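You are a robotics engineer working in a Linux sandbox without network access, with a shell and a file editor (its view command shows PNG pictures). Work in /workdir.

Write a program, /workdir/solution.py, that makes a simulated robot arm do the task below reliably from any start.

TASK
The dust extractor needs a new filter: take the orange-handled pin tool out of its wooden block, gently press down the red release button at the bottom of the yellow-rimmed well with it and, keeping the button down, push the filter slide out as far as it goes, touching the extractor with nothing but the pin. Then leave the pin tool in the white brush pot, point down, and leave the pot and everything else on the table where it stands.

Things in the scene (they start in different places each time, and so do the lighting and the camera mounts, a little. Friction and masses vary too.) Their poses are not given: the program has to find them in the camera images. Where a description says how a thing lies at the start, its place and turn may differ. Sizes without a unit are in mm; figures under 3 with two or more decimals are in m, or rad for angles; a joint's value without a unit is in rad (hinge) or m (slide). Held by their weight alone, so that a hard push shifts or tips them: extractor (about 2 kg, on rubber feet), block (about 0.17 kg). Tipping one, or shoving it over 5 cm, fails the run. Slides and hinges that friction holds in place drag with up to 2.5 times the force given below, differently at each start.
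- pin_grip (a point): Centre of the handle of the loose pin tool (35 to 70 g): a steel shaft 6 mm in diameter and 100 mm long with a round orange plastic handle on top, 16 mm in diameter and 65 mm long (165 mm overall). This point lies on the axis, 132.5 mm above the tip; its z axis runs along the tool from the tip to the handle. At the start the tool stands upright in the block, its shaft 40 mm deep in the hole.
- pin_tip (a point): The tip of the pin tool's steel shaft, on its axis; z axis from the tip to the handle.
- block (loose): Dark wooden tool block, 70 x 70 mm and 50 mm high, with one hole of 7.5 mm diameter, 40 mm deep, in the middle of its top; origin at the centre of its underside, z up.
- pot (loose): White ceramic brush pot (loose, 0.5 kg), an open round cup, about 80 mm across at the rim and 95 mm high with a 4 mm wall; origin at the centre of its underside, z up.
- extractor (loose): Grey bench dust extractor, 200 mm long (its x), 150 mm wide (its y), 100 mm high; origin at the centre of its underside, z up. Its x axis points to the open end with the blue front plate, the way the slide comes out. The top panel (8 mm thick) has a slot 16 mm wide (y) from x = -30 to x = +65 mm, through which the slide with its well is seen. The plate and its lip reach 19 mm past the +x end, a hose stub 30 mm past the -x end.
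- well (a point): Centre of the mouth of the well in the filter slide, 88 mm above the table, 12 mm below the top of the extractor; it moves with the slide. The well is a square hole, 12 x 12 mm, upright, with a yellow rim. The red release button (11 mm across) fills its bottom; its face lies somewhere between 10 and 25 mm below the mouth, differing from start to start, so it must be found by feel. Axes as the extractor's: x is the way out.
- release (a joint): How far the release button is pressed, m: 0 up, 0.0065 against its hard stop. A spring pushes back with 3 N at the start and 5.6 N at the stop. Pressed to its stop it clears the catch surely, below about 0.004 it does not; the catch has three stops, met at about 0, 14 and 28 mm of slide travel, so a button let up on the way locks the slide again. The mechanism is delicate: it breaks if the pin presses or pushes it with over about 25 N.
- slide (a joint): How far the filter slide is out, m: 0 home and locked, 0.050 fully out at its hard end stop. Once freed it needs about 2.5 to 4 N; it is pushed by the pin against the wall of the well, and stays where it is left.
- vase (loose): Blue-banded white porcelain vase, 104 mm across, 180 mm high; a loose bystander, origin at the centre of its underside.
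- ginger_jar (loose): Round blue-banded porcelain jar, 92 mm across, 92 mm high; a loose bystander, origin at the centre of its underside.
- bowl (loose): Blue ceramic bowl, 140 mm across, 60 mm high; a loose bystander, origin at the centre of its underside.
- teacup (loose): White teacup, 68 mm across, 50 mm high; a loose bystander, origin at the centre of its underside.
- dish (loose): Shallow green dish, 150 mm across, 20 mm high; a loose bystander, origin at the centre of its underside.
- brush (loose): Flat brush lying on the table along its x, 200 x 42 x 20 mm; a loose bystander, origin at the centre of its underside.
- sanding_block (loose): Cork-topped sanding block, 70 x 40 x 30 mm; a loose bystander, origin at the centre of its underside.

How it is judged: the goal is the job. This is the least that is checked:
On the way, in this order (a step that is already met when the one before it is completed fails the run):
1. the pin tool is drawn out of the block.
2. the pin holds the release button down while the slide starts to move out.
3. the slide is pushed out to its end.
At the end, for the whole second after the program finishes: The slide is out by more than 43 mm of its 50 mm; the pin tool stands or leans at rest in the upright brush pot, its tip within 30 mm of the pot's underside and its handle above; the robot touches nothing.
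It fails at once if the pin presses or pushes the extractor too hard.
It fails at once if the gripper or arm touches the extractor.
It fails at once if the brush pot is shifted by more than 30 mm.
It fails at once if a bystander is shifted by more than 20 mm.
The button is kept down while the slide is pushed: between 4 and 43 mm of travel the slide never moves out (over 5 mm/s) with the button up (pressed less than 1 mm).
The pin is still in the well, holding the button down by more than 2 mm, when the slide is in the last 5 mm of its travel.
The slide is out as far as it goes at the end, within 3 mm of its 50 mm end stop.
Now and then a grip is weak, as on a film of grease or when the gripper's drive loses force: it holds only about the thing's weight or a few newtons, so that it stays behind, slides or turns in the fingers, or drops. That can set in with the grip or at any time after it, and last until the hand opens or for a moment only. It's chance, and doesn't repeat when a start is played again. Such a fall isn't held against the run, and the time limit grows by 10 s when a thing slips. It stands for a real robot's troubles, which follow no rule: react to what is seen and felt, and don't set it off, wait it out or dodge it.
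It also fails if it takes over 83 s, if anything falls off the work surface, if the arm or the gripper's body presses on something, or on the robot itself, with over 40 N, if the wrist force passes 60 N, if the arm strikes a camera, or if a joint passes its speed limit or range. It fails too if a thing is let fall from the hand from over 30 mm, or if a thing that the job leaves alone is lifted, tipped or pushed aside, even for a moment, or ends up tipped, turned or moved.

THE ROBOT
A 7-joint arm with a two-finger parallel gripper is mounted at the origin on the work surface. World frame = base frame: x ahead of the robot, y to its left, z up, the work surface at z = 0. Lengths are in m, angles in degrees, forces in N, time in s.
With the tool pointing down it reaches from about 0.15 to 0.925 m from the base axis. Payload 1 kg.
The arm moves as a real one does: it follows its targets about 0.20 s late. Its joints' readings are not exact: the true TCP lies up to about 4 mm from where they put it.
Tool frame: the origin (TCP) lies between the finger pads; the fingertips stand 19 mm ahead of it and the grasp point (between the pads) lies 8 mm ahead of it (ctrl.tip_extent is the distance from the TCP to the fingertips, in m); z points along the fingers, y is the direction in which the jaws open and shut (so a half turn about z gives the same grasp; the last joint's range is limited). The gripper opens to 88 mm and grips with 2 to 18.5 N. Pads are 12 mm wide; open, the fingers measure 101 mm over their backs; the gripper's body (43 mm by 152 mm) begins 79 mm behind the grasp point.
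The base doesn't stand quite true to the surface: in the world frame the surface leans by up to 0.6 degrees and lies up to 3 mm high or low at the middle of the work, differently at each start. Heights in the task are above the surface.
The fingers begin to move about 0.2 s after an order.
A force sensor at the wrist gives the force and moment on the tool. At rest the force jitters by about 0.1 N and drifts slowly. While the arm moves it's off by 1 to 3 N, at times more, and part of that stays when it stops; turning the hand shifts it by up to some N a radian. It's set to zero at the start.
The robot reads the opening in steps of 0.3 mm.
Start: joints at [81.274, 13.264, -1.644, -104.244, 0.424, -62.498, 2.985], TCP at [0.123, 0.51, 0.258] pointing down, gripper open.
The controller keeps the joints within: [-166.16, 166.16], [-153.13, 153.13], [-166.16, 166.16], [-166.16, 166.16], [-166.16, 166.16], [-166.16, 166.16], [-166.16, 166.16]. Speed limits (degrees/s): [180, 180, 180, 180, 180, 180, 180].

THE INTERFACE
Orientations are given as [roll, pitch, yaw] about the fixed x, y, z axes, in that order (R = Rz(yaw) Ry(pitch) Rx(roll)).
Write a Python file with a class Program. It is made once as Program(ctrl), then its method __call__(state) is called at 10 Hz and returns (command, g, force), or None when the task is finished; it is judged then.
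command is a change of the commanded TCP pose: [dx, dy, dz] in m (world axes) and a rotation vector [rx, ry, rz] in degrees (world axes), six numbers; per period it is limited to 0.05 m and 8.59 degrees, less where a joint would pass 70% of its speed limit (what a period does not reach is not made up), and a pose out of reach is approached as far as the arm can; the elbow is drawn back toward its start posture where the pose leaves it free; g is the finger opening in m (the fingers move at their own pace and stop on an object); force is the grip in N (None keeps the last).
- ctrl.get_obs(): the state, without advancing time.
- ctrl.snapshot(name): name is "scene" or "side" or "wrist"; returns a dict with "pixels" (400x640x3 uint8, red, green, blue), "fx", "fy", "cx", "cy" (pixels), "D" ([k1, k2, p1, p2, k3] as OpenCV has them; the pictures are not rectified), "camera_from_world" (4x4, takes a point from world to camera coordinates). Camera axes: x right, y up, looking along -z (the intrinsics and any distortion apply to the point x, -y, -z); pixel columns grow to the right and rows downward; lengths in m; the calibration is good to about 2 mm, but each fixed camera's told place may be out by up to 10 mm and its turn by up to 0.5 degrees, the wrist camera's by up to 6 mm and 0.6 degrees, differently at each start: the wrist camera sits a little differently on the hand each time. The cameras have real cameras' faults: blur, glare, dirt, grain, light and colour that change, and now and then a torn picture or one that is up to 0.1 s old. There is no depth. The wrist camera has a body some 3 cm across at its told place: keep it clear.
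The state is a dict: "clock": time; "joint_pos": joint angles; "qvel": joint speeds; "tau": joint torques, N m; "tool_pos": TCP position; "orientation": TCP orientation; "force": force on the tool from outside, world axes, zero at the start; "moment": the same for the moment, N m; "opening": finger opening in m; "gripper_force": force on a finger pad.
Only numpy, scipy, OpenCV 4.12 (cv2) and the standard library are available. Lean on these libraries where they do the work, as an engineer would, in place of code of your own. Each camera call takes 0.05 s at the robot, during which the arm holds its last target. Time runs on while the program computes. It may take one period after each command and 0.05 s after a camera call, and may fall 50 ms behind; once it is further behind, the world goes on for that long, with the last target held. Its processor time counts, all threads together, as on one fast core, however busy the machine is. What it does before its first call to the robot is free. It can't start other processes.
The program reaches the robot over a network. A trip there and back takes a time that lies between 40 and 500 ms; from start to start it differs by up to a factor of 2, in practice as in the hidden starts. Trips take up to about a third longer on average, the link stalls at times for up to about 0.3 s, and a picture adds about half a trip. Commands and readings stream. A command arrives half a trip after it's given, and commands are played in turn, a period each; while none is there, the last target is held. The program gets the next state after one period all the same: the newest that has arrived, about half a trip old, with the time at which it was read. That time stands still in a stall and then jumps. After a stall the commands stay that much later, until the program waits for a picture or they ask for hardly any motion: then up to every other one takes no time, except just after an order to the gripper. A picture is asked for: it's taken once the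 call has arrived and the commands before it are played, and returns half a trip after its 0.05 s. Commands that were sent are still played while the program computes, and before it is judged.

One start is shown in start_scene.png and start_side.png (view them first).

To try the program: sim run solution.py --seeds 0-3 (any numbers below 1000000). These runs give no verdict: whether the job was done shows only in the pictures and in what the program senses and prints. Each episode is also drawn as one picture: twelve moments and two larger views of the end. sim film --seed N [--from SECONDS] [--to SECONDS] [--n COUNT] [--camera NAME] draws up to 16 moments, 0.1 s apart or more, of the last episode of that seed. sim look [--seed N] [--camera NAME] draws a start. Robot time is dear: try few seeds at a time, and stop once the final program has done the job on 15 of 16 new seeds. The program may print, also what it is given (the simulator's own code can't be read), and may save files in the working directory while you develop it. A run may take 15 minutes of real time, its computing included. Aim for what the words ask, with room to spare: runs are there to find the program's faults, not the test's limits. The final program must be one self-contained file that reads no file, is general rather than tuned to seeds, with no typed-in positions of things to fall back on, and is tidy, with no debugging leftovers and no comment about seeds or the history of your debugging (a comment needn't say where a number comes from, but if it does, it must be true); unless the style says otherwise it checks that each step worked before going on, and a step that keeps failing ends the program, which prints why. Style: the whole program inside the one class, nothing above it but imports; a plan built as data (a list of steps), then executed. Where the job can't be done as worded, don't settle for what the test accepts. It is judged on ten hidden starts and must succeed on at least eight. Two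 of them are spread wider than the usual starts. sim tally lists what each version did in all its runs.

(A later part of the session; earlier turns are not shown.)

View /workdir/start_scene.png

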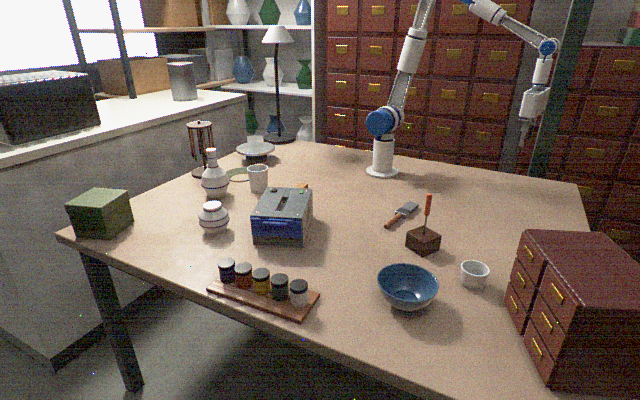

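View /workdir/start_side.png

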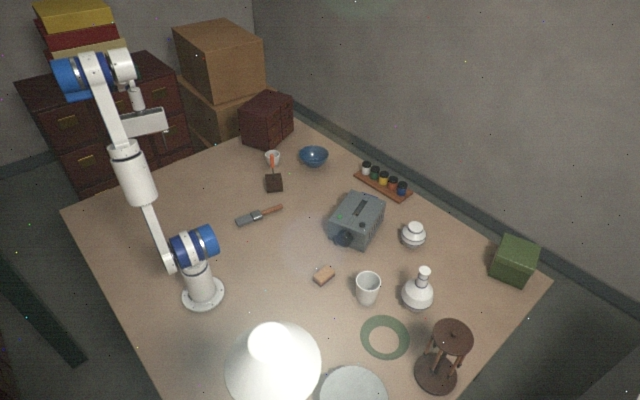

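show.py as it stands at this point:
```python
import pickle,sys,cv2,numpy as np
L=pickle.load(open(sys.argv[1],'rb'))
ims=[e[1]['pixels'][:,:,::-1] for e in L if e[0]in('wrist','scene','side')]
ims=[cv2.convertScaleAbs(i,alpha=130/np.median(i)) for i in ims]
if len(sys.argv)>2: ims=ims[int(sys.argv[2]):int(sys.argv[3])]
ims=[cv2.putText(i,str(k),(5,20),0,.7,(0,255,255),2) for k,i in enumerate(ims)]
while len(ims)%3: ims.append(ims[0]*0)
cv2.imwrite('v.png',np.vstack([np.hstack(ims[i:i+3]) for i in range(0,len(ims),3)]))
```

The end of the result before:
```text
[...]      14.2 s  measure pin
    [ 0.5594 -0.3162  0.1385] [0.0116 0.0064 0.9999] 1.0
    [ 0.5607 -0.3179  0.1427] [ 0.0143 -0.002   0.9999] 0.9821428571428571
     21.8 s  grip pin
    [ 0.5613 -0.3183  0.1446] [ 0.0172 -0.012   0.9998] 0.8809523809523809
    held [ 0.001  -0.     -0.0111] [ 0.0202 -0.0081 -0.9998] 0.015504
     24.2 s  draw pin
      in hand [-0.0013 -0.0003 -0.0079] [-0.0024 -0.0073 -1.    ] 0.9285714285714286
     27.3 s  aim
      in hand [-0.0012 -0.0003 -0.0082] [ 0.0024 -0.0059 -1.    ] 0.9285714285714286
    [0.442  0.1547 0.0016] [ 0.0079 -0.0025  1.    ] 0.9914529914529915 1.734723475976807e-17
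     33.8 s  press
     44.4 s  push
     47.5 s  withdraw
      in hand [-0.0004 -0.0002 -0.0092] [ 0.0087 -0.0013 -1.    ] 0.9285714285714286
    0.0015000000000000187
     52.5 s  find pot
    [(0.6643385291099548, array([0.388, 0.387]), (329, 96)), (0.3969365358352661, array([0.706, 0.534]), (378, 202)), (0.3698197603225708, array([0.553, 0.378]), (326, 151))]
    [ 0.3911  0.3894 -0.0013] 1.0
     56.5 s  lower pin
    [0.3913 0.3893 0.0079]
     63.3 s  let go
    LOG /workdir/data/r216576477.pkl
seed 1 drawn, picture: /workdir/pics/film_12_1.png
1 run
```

```bash
cd /workdir; cat > tr.py <<'E'
import pickle,sys,numpy as np
np.set_printoptions(suppress=True,linewidth=200)
A=pickle.load(open(sys.argv[1],'rb')); a,b=float(sys.argv[2]),float(sys.argv[3]); k=int(sys.argv[4]) if len(sys.argv)>4 else 1
ext=[e[3]['ext'] for e in A if e[0]=='wrist' and e[3]['ext'] is not None and e[2]['clock']<b][-1]
R=ext[:3,:3]; o=ext[:3,3]; i=0; m0=None
for e in A:
    if e[0]=='st' and a<e[1]['clock']<b:
        s=e[1]; i+=1
        if m0 is None: m0=s['moment']
        if i%k==0: print('%.2f'%s['clock'],'pos',np.round((s['tool_pos']-o)@R*1e3,1),'cmd',np.round((e[2][:3,3]-o)@R*1e3,1),'F',np.round((s['force']-e[4])@R,1),'M',np.round((s['moment']-m0)@R,2),round(s['opening']*1e3,1),round(s['gripper_force'],1))
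    elif e[0]!='st' and a<e[2]['clock']<b: print('snap')
E
python3 tr.py data/r216576477.pkl 33.5 50; python3 show.py data/r216576477.pkl 3 30
```

View /workdir/v.png

```text
snap
33.88 pos [-12.5  -1.  228.1] cmd [-12.8  -0.8 227.3] F [-5.2  9.5 -0.7] M [0. 0. 0.] 15.5 18.5
33.96 pos [-12.5  -0.8 228.1] cmd [-12.8  -0.8 227.3] F [-5.   9.4 -0.7] M [-0.   -0.01  0.  ] 15.5 18.5
34.09 pos [-12.4  -0.6 228.1] cmd [-12.8  -0.8 226.5] F [ 0.  -0.1  0. ] M [-0.   -0.01  0.01] 15.5 18.5
34.20 pos [-12.4  -0.6 228.1] cmd [-12.8  -0.9 225.7] F [ 0.  0. -0.] M [-0.01 -0.01  0.  ] 15.5 18.5
34.30 pos [-12.4  -0.6 228.1] cmd [-12.8  -0.9 224.9] F [0.  0.  0.1] M [ 0.   -0.01  0.02] 15.5 18.5
34.39 pos [-12.4  -0.6 228. ] cmd [-12.7  -0.9 224.1] F [0. 0. 0.] M [-0.01 -0.01 -0.  ] 15.5 18.5
34.50 pos [-12.2  -0.6 227.7] cmd [-12.7  -0.9 223.3] F [ 0.2 -0.1  0.1] M [-0.   -0.02 -0.  ] 15.5 18.5
34.60 pos [-11.9  -0.7 227.3] cmd [-12.7  -0.9 222.5] F [ 0.1 -0.   0.2] M [-0.   -0.01  0.  ] 15.5 18.5
34.69 pos [-11.6  -0.7 226.8] cmd [-12.7  -0.9 221.7] F [ 0.  -0.   0.2] M [ 0.   -0.01  0.01] 15.5 18.5
34.78 pos [-11.5  -0.7 226.2] cmd [-12.7  -0.9 220.9] F [-0.  -0.1  0.1] M [-0.   -0.01  0.  ] 15.5 18.5
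34.90 pos [-11.9  -0.7 225. ] cmd [-12.7  -0.9 220.1] F [ 0.2 -0.3  0. ] M [-0.   -0.01  0.02] 15.5 18.5
34.98 pos [-12.1  -0.7 224.2] cmd [-12.7  -0.9 219.3] F [ 0.1 -0.1  0.2] M [-0.01 -0.02  0.01] 15.5 18.5
35.10 pos [-12.3  -0.6 223.2] cmd [-12.7  -0.9 218.5] F [ 0.2 -0.1  0.4] M [-0.01 -0.    0.01] 15.5 18.5
35.18 pos [-12.3  -0.6 222.5] cmd [-12.7  -0.9 217.7] F [ 0.1 -0.1  0.2] M [-0.01 -0.    0.01] 15.5 18.5
35.30 pos [-12.3  -0.6 221.5] cmd [-12.7  -0.9 216.9] F [0.2 0.  0.2] M [-0.01 -0.01 -0.  ] 15.5 18.5
35.38 pos [-12.4  -0.6 220.8] cmd [-12.7  -0.9 216.1] F [0.2 0.1 0.1] M [-0.01 -0.01  0.  ] 15.5 18.5
35.49 pos [-12.4  -0.6 220. ] cmd [-12.7  -0.9 215.4] F [ 0.  -0.1  0.3] M [-0.01 -0.01  0.01] 15.5 18.5
35.59 pos [-12.4  -0.7 219.2] cmd [-12.7  -0.9 214.6] F [0.  0.  0.1] M [-0.01 -0.01  0.01] 15.5 18.5
35.68 pos [-12.4  -0.7 218.4] cmd [-12.7  -0.9 213.8] F [ 0.1 -0.1  0.3] M [-0. -0.  0.] 15.5 18.5
35.80 pos [-12.4  -0.7 217.5] cmd [-12.7  -0.9 213. ] F [0.2 0.1 0.3] M [-0. -0.  0.] 15.5 18.5
35.89 pos [-12.4  -0.7 216.7] cmd [-12.7  -0.9 212.2] F [0.  0.1 0.3] M [-0.01 -0.02  0.  ] 15.5 18.5
35.98 pos [-12.4  -0.7 216.1] cmd [-12.7  -0.9 211.4] F [0.2 0.1 0.3] M [-0.01 -0.01  0.  ] 15.5 18.5
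36.08 pos [-12.4  -0.7 215.2] cmd [-12.7  -0.9 211. ] F [ 0.1 -0.   0.2] M [-0.01 -0.01  0.01] 15.5 18.5
36.19 pos [-12.4  -0.7 214.3] cmd [-12.7  -0.9 210.6] F [-0.   0.1  0.3] M [-0.   -0.01 -0.  ] 15.5 18.5
36.29 pos [-12.4  -0.7 213.5] cmd [-12.7  -1.  210.2] F [0.2 0.2 0.3] M [ 0.   -0.01  0.  ] 15.5 18.5
36.40 pos [-12.4  -0.7 212.7] cmd [-12.7  -1.  209.8] F [ 0.1 -0.1  0.3] M [-0.01 -0.01  0.  ] 15.5 18.5
36.49 pos [-12.4  -0.7 212.1] cmd [-12.7  -1.  209.4] F [ 0.1 -0.1  0.2] M [-0.01 -0.01  0.  ] 15.5 18.5
36.58 pos [-12.4  -0.7 211.7] cmd [-12.7  -1.  209. ] F [ 0.1 -0.1  0.1] M [-0.01 -0.01  0.  ] 15.5 18.5
36.67 pos [-12.3  -0.7 211.3] cmd [-12.7  -1.  208.6] F [ 0.1 -0.1  0.2] M [-0.   -0.01  0.01] 15.5 18.5
36.78 pos [-12.3  -0.7 210.9] cmd [-12.7  -1.  208.2] F [ 0.2 -0.1  0.1] M [-0.   -0.01  0.  ] 15.5 18.5
36.89 pos [-12.3  -0.7 210.4] cmd [-12.7  -1.  207.8] F [-0.  -0.1  0.1] M [-0.   -0.01 -0.  ] 15.5 18.5
36.99 pos [-12.3  -0.7 210. ] cmd [-12.7  -1.  207.4] F [ 0.1 -0.1  0.2] M [-0. -0.  0.] 15.5 18.5
37.10 pos [-12.3  -0.7 209.6] cmd [-12.7  -1.  207. ] F [ 0.1 -0.1  0.3] M [-0.01 -0.01  0.  ] 15.5 18.5
37.20 pos [-12.3  -0.7 209.2] cmd [-12.7  -1.  206.6] F [ 0.3 -0.2  0.1] M [-0.01 -0.02  0.  ] 15.5 18.5
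37.29 pos [-12.3  -0.7 208.8] cmd [-12.6  -1.  206.2] F [ 0.2 -0.1  0.2] M [-0.01 -0.01  0.01] 15.5 18.5
37.39 pos [-12.3  -0.7 208.4] cmd [-12.6  -1.  205.8] F [0.3 0.1 0.1] M [-0.01 -0.01  0.  ] 15.5 18.5
37.46 pos [-12.3  -0.7 208.1] cmd [-12.6  -1.  205.4] F [ 0.3 -0.1  0.2] M [-0.01 -0.01  0.01] 15.5 18.5
37.58 pos [-12.3  -0.7 207.6] cmd [-12.6  -1.  205. ] F [ 0.3 -0.   0.2] M [-0.   -0.01  0.01] 15.5 18.5
37.70 pos [-12.3  -0.7 207.2] cmd [-12.6  -1.  204.6] F [ 0.2 -0.   0.2] M [-0.01 -0.02  0.  ] 15.5 18.5
37.80 pos [-12.3  -0.7 206.8] cmd [-12.6  -1.  204.2] F [ 0.3 -0.   0.2] M [-0.01 -0.02  0.01] 15.5 18.5
37.89 pos [-12.3  -0.7 206.4] cmd [-12.6  -1.  203.8] F [0.2 0.  0.2] M [-0.01 -0.01  0.  ] 15.5 18.5
38.00 pos [-12.3  -0.7 206. ] cmd [-12.6  -1.  203.4] F [0.3 0.  0.1] M [-0.   -0.01  0.01] 15.5 18.5
38.08 pos [-12.3  -0.7 205.6] cmd [-12.6  -1.  203. ] F [0.2 0.1 0. ] M [-0.   -0.01 -0.  ] 15.5 18.5
38.18 pos [-12.3  -0.7 205.2] cmd [-12.6  -1.  202.6] F [ 0.4 -0.   0. ] M [ 0.01 -0.01  0.  ] 15.5 18.5
38.29 pos [-12.3  -0.7 204.8] cmd [-12.6  -1.  202.2] F [ 0.4 -0.2  0.1] M [-0.01 -0.01  0.02] 15.5 18.5
38.40 pos [-12.3  -0.7 204.4] cmd [-12.6  -1.  201.8] F [ 0.3 -0.2  0.1] M [ 0.   -0.01  0.  ] 15.5 18.5
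38.48 pos [-12.3  -0.7 204. ] cmd [-12.6  -1.  201.4] F [ 0.3 -0.2  0.2] M [ 0.01 -0.01  0.01] 15.5 18.5
38.58 pos [-12.3  -0.7 203.7] cmd [-12.6  -1.  201. ] F [ 0.4 -0.1  0.1] M [ 0.01 -0.01  0.02] 15.5 18.5
38.66 pos [-12.3  -0.7 203.3] cmd [-12.6  -1.  200.6] F [ 0.3 -0.1  0.2] M [-0.01 -0.01  0.01] 15.5 18.5
38.79 pos [-12.3  -0.8 202.8] cmd [-12.6  -1.  200.2] F [ 0.3 -0.1  0.3] M [-0.01 -0.01  0.01] 15.5 18.5
38.89 pos [-12.3  -0.8 202.4] cmd [-12.6  -1.  199.8] F [ 0.2 -0.1  0.1] M [-0.01 -0.01  0.01] 15.5 18.5
38.92 pos [-12.3  -0.8 202.3] cmd [-12.6  -1.  199.4] F [ 0.2 -0.   0.1] M [-0.   -0.01  0.01] 15.5 18.5
38.92 pos [-12.3  -0.8 202.3] cmd [-12.6  -1.  199. ] F [ 0.2 -0.   0.1] M [-0.   -0.01  0.01] 15.5 18.5
39.19 pos [-12.3  -0.8 201.2] cmd [-12.6  -1.  198.6] F [0.4 0.  0.3] M [-0.   -0.01  0.01] 15.5 18.5
39.30 pos [-12.3  -0.8 201. ] cmd [-12.6  -1.  198.2] F [0.2 0.1 0.3] M [ 0.   -0.02  0.  ] 15.5 18.5
39.39 pos [-12.3  -0.8 200.9] cmd [-12.6  -1.  197.8] F [0.2 0.1 0.3] M [-0.01 -0.01  0.01] 15.5 18.5
39.50 pos [-12.3  -0.8 200.6] cmd [-12.6  -1.  197.4] F [0.1 0.  0.2] M [-0.01 -0.01  0.01] 15.5 18.5
39.59 pos [-12.3  -0.8 200.3] cmd [-12.6  -1.  197. ] F [0.4 0.1 0.3] M [-0.01 -0.02  0.  ] 15.5 18.5
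39.69 pos [-12.3  -0.8 199.9] cmd [-12.6  -1.  196.6] F [ 0.3 -0.1  0.2] M [-0.01 -0.02  0.  ] 15.5 18.5
39.79 pos [-12.3  -0.8 199.5] cmd [-12.6  -1.  196.2] F [0.4 0.1 0.2] M [-0.01 -0.01 -0.  ] 15.5 18.5
39.85 pos [-12.3  -0.8 199.2] cmd [-12.6  -1.  195.8] F [0.2 0.1 0.1] M [ 0.   -0.    0.01] 15.5 18.5
39.99 pos [-12.3  -0.8 198.7] cmd [-12.6  -1.  195.4] F [ 0.1 -0.   0.2] M [-0.   -0.01  0.01] 15.5 18.5
40.10 pos [-12.3  -0.8 198.2] cmd [-12.6  -1.  195. ] F [ 0.  -0.   0.2] M [-0.01 -0.    0.01] 15.5 18.5
40.20 pos [-12.3  -0.8 197.8] cmd [-12.6  -1.  194.6] F [0.2 0.1 0.2] M [-0.01 -0.01 -0.  ] 15.5 18.5
40.28 pos [-12.3  -0.8 197.5] cmd [-12.6  -1.1 194.2] F [0.2 0.1 0.2] M [ 0.   -0.01 -0.  ] 15.5 18.5
40.40 pos [-12.3  -0.8 197. ] cmd [-12.6  -1.1 193.8] F [0.1 0.  0.3] M [ 0.   -0.01  0.  ] 15.5 18.5
40.49 pos [-12.3  -0.8 196.7] cmd [-12.6  -1.1 193.4] F [0.1 0.1 0.1] M [-0.01 -0.01  0.01] 15.5 18.5
40.60 pos [-12.3  -0.8 196.2] cmd [-12.6  -1.1 193. ] F [0.2 0.1 0.2] M [-0.01 -0.01  0.01] 15.5 18.5
40.67 pos [-12.3  -0.8 195.9] cmd [-12.6  -1.1 192.6] F [0.1 0.  0.2] M [-0.01 -0.01  0.  ] 15.5 18.5
40.80 pos [-12.3  -0.8 195.4] cmd [-12.6  -1.1 192.2] F [0.2 0.1 0.2] M [-0.   -0.01  0.  ] 15.5 18.5
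40.88 pos [-12.3  -0.8 195.1] cmd [-12.6  -1.1 191.8] F [0.2 0.2 0.3] M [-0.   -0.01  0.01] 15.5 18.5
41.00 pos [-12.3  -0.8 194.6] cmd [-12.6  -1.1 191.4] F [0.4 0.  0.3] M [-0.   -0.01  0.01] 15.5 18.5
41.10 pos [-12.2  -0.8 194.4] cmd [-12.6  -1.1 191. ] F [0.1 0.  1.7] M [-0.    0.03  0.  ] 15.5 18.5
41.19 pos [-12.   -0.9 194.3] cmd [-12.6  -1.1 190.6] F [-0.1  0.   2.7] M [0.01 0.12 0.  ] 15.5 18.5
41.30 pos [-11.9  -0.9 194. ] cmd [-12.6  -1.1 190.2] F [-0.2  0.1  3. ] M [0.02 0.16 0.  ] 15.5 18.5
41.40 pos [-12.   -0.9 193.4] cmd [-12.6  -1.1 189.8] F [-0.4  0.2  3.2] M [0.01 0.14 0.01] 15.5 18.5
41.46 pos [-12.   -0.9 193.2] cmd [-12.6  -1.1 189.4] F [-0.4  0.   3.6] M [0.02 0.14 0.01] 15.5 18.5
41.59 pos [-12.   -0.9 192.5] cmd [-12.6  -1.1 189. ] F [-0.3  0.1  3.5] M [ 0.01  0.12 -0.  ] 15.5 18.5
41.70 pos [-12.   -0.9 192.1] cmd [-12.6  -1.1 188.6] F [-0.3  0.2  3.7] M [0.   0.11 0.01] 15.5 18.5
41.80 pos [-12.   -0.9 191.7] cmd [-12.5  -1.1 188.2] F [-0.4  0.1  4. ] M [ 0.    0.11 -0.  ] 15.5 18.5
41.88 pos [-12.   -0.9 191.3] cmd [-12.5  -1.1 187.8] F [-0.4 -0.1  4. ] M [-0.    0.11  0.  ] 15.5 18.5
41.99 pos [-12.1  -0.9 190.9] cmd [-12.5  -1.1 187.4] F [-0.2  0.2  4.1] M [-0.    0.11 -0.  ] 15.5 18.5
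42.10 pos [-12.1  -0.9 190.4] cmd [-12.5  -1.1 187. ] F [-0.3  0.   4.4] M [0.   0.12 0.  ] 15.5 18.5
42.19 pos [-12.1  -0.9 190. ] cmd [-12.5  -1.1 186.6] F [-0.3 -0.   4.6] M [-0.    0.12  0.01] 15.5 18.5
42.28 pos [-12.1  -0.9 189.7] cmd [-12.5  -1.1 186.2] F [-0.2 -0.1  4.7] M [ 0.    0.11 -0.  ] 15.5 18.5
42.39 pos [-12.1  -0.9 189.2] cmd [-12.5  -1.1 185.8] F [-0.3  0.1  4.8] M [0.   0.11 0.01] 15.5 18.5
42.49 pos [-12.1  -0.9 188.8] cmd [-12.5  -1.1 185.4] F [-0.2 -0.   4.9] M [0.   0.11 0.  ] 15.5 18.5
42.60 pos [-12.1  -0.9 188.4] cmd [-12.5  -1.1 185. ] F [-0.3  0.1  5. ] M [0.   0.11 0.  ] 15.5 18.5
42.70 pos [-12.1  -0.9 188. ] cmd [-12.5  -1.1 184.6] F [-0.1  0.1  5.1] M [-0.   0.1  0. ] 15.5 18.5
42.78 pos [-12.1  -0.9 187.7] cmd [-12.5  -1.1 184.2] F [-0.5 -0.2  5.9] M [0.01 0.13 0.  ] 15.5 18.5
42.89 pos [-11.9  -1.  187.6] cmd [-12.5  -1.1 183.8] F [-0.9  0.3  7.5] M [ 0.03  0.23 -0.  ] 15.5 18.5
42.98 pos [-11.8  -1.  187.5] cmd [-12.5  -1.1 183.4] F [-1.1  0.3  8.7] M [0.06 0.33 0.01] 15.5 18.5
43.09 pos [-11.7  -1.1 187.4] cmd [-12.5  -1.1 183.4] F [-1.6  0.4 10.2] M [ 0.1   0.46 -0.  ] 15.5 18.5
43.20 pos [-11.5  -1.2 187.4] cmd [-12.5  -1.1 183.4] F [-1.9  0.6 11.7] M [ 0.13  0.57 -0.  ] 15.5 18.5
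43.29 pos [-11.4  -1.2 187.3] cmd [-12.5  -1.1 183.4] F [-2.3  0.8 12.9] M [0.15 0.68 0.01] 15.5 18.5
43.38 pos [-11.3  -1.3 187.2] cmd [-12.5  -1.1 183.4] F [-2.7  0.7 14.1] M [0.17 0.77 0.  ] 15.5 18.6
43.48 pos [-11.2  -1.4 187.1] cmd [-12.5  -1.1 183.4] F [-3.   0.8 15.6] M [0.21 0.88 0.  ] 15.5 18.6
43.60 pos [-11.1  -1.4 187.1] cmd [-12.5  -1.1 183.4] F [-3.3  0.8 16.6] M [ 0.23  0.99 -0.  ] 15.5 18.6
43.70 pos [-11.   -1.5 187.1] cmd [-12.5  -1.1 183.4] F [-3.5  0.8 16.8] M [0.24 1.03 0.  ] 15.5 18.6
43.79 pos [-11.   -1.5 187.1] cmd [-12.5  -1.1 183.4] F [-3.4  0.8 16.9] M [ 0.24  1.04 -0.  ] 15.5 18.6
43.88 pos [-11.   -1.5 187.1] cmd [-12.5  -1.1 183.4] F [-3.5  0.9 16.9] M [ 0.24  1.05 -0.  ] 15.5 18.6
44.00 pos [-11.   -1.5 187. ] cmd [-12.5  -1.1 183.4] F [-3.5  0.9 17. ] M [0.25 1.05 0.  ] 15.5 18.6
snap
44.08 pos [-11.   -1.5 187. ] cmd [-11.5  -1.1 183.4] F [-3.5  0.9 17. ] M [ 0.25  1.04 -0.01] 15.5 18.6
44.51 pos [-11.   -1.5 187. ] cmd [-10.5  -1.1 183.4] F [-3.4  0.9 17.2] M [0.24 1.05 0.01] 15.5 18.6
44.60 pos [-11.   -1.5 187. ] cmd [ -9.5  -1.1 183.4] F [-3.4  0.9 17. ] M [ 0.25  1.04 -0.  ] 15.5 18.6
44.70 pos [-11.   -1.5 187. ] cmd [ -8.5  -1.1 183.4] F [-3.6  0.9 17.8] M [0.24 1.06 0.01] 15.5 18.6
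snap
44.77 pos [-11.   -1.5 186.9] cmd [ -8.7  -1.1 183.4] F [-3.8  0.8 19.4] M [ 0.25  1.1  -0.  ] 15.5 18.6
45.24 pos [ -8.8  -1.9 186.8] cmd [ -9.4  -1.1 183.4] F [-5.5  0.8 21.2] M [ 0.19  1.62 -0.01] 15.8 18.7
45.34 pos [ -8.7  -1.9 186.8] cmd [-10.5  -1.1 183.4] F [-5.4  0.6 21.3] M [ 0.2  1.6 -0. ] 15.8 18.7
45.44 pos [ -8.6  -1.9 186.8] cmd [-11.6  -1.1 183.4] F [-5.4  0.7 21.2] M [ 0.2   1.6  -0.01] 15.8 18.7
45.55 pos [ -8.6  -1.9 186.8] cmd [-12.3  -1.1 183.4] F [-5.4  0.7 21.2] M [0.19 1.6  0.  ] 15.8 18.7
45.64 pos [ -8.6  -1.9 186.8] cmd [-12.5  -1.1 183.4] F [-5.2  0.6 21.1] M [ 0.2  1.6 -0. ] 15.8 18.7
45.73 pos [ -8.7  -1.9 186.8] cmd [-12.5  -1.1 183.4] F [-5.4  0.6 21.7] M [ 0.19  1.59 -0.  ] 15.8 18.7
45.83 pos [ -9.1  -1.8 186.8] cmd [-12.5  -1.1 183.4] F [-4.6  0.7 21.1] M [ 0.21  1.38 -0.  ] 15.5 18.6
45.93 pos [ -9.6  -1.7 186.8] cmd [-12.5  -1.1 183.4] F [-4.1  0.9 20.6] M [ 0.22  1.21 -0.  ] 15.5 18.6
46.04 pos [ -9.9  -1.7 186.9] cmd [-12.5  -1.1 183.4] F [-3.7  0.7 20.2] M [0.21 1.09 0.  ] 15.5 18.6
46.12 pos [-10.   -1.8 186.9] cmd [-12.5  -1.1 183.4] F [-3.5  1.1 19.8] M [0.26 1.04 0.  ] 15.5 18.6
46.24 pos [-10.   -1.8 186.9] cmd [-12.5  -1.1 183.4] F [-3.5  1.  19.8] M [ 0.27  1.02 -0.01] 15.5 18.6
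46.33 pos [-10.   -1.7 186.9] cmd [-12.5  -1.1 183.4] F [-3.5  1.  19.9] M [ 0.24  1.02 -0.  ] 15.5 18.6
46.44 pos [-10.1  -1.7 186.9] cmd [-12.5  -1.1 183.4] F [-3.5  1.  19.8] M [0.25 1.02 0.  ] 15.5 18.6
46.53 pos [-10.   -1.7 186.9] cmd [-12.5  -1.1 183.4] F [-3.6  1.  19.9] M [0.23 1.02 0.  ] 15.5 18.6
46.65 pos [-10.1  -1.7 186.9] cmd [-12.5  -1.1 183.4] F [-3.5  0.9 19.8] M [0.24 1.02 0.  ] 15.5 18.6
46.75 pos [-10.1  -1.7 186.9] cmd [-12.5  -1.1 183.4] F [-3.5  0.9 19.9] M [ 0.25  1.01 -0.  ] 15.5 18.6
46.84 pos [-10.1  -1.7 186.9] cmd [-12.5  -1.1 183.4] F [-3.5  0.9 19.8] M [0.24 1.   0.  ] 15.5 18.6
46.95 pos [-10.1  -1.7 186.9] cmd [-12.5  -1.1 183.4] F [-3.5  1.  19.7] M [0.25 1.01 0.  ] 15.5 18.6
47.04 pos [-10.1  -1.7 186.9] cmd [-12.5  -1.1 183.4] F [-3.6  1.  19.8] M [ 0.25  1.   -0.  ] 15.5 18.6
47.15 pos [-10.1  -1.7 186.9] cmd [-12.5  -1.1 183.4] F [-3.5  0.9 19.7] M [ 0.25  1.01 -0.  ] 15.5 18.6
47.21 pos [-10.1  -1.7 186.9] cmd [-12.5  -1.1 183.4] F [-3.5  0.9 19.9] M [ 0.24  1.01 -0.01] 15.5 18.6
47.33 pos [-10.1  -1.7 186.9] cmd [-12.5  -1.1 183.4] F [-3.6  0.9 19.8] M [0.25 1.01 0.01] 15.5 18.6
47.45 pos [-10.1  -1.7 186.9] cmd [-12.5  -1.1 183.4] F [-3.5  1.  19.8] M [ 0.24  1.01 -0.  ] 15.5 18.6
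47.53 pos [-10.1  -1.7 186.9] cmd [-10.1  -1.7 187.6] F [-3.5  1.  19.8] M [ 0.25  1.   -0.01] 15.5 18.6
47.64 pos [-10.1  -1.7 186.9] cmd [-10.1  -1.7 189.8] F [-3.5  0.9 19.8] M [0.24 1.01 0.01] 15.5 18.6
47.75 pos [-10.1  -1.7 186.9] cmd [-10.1  -1.7 193.5] F [-3.5  0.9 19.7] M [ 0.25  1.02 -0.01] 15.5 18.6
47.84 pos [-10.1  -1.7 186.9] cmd [-10.1  -1.6 198.6] F [-3.4  0.9 19.8] M [0.24 1.01 0.  ] 15.5 18.6
47.94 pos [-10.1  -1.7 187. ] cmd [-10.2  -1.6 204.4] F [-3.3  0.8 17.8] M [ 0.24  0.97 -0.  ] 15.5 18.6
48.03 pos [-10.5  -1.5 187.2] cmd [-10.2  -1.6 210.2] F [-2.1  0.6 13. ] M [0.16 0.61 0.01] 15.5 18.5
48.13 pos [-11.4  -1.2 187.8] cmd [-10.2  -1.5 216.1] F [ 0.2 -0.1  5. ] M [ 0.03 -0.02 -0.  ] 15.5 18.5
48.25 pos [-13.1  -0.7 190.5] cmd [-10.3  -1.5 221.9] F [-0.   0.1 -0.1] M [ 0.01 -0.01  0.01] 15.5 18.5
48.33 pos [-14.2  -0.4 193.7] cmd [-10.3  -1.4 227.7] F [ 0.8 -0.2 -0.2] M [ 0.   -0.25  0.01] 15.5 18.5
48.44 pos [-13.8  -0.5 200.7] cmd [-10.3  -1.4 233.6] F [-0.   0.1  0.2] M [-0.01 -0.02  0.01] 15.5 18.5
48.54 pos [-13.3  -0.5 207.2] cmd [-10.4  -1.4 239.4] F [ 0.3 -0.1  0.4] M [-0.01 -0.   -0.  ] 15.5 18.5
48.64 pos [-12.9  -0.6 213.6] cmd [-10.4  -1.3 245.2] F [-0.2 -0.1  0. ] M [ 0.   -0.01  0.01] 15.5 18.5
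48.74 pos [-12.7  -0.6 219.7] cmd [-10.4  -1.3 250.3] F [ 0.3 -0.4 -0.2] M [-0.   -0.01  0.  ] 15.5 18.5
48.85 pos [-12.5  -0.6 226.1] cmd [-10.4  -1.3 254. ] F [ 0.2 -0.1  0.4] M [-0.01 -0.01  0.01] 15.5 18.5
48.94 pos [-12.5  -0.6 231.3] cmd [-10.4  -1.3 256.2] F [-0.  -0.2  0.2] M [-0.01 -0.01  0.01] 15.5 18.5
49.05 pos [-12.5  -0.6 237.5] cmd [-10.4  -1.3 256.9] F [ 0.3 -0.3  0.4] M [-0.   -0.01  0.  ] 15.5 18.5
49.15 pos [-12.5  -0.6 243. ] cmd [-10.4  -1.3 256.9] F [ 0.  -0.4  0.4] M [-0.   -0.01  0.02] 15.5 18.5
49.24 pos [-12.5  -0.6 247.2] cmd [-10.4  -1.3 256.9] F [ 0.4 -0.2 -0. ] M [-0.   -0.02  0.01] 15.5 18.5
49.35 pos [-12.5  -0.6 250.8] cmd [-10.4  -1.3 256.9] F [ 0.1 -0.1 -0. ] M [-0.01 -0.02  0.01] 15.5 18.5
49.44 pos [-12.6  -0.6 252.6] cmd [-10.4  -1.3 256.9] F [ 0.2 -0.2 -0.1] M [ 0.   -0.01 -0.01] 15.5 18.5
49.52 pos [-12.7  -0.7 253.4] cmd [-10.4  -1.3 256.9] F [ 0.1 -0.3  0.1] M [ 0.   -0.01  0.01] 15.5 18.5
49.64 pos [-12.7  -0.6 253.8] cmd [-10.4  -1.3 256.9] F [-0.  -0.3  0.1] M [-0.   -0.01  0.01] 15.5 18.5
49.75 pos [-12.7  -0.6 253.9] cmd [-10.4  -1.3 256.9] F [ 0.1 -0.3  0.1] M [-0.   -0.01  0.01] 15.5 18.5
49.85 pos [-12.7  -0.7 254. ] cmd [-10.4  -1.3 256.9] F [ 0.1 -0.2  0.1] M [-0.01 -0.01  0.01] 15.5 18.5
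49.95 pos [-12.7  -0.7 254. ] cmd [-10.4  -1.3 256.9] F [ 0.1 -0.2  0.2] M [-0.01 -0.02  0.01] 15.5 18.5
```

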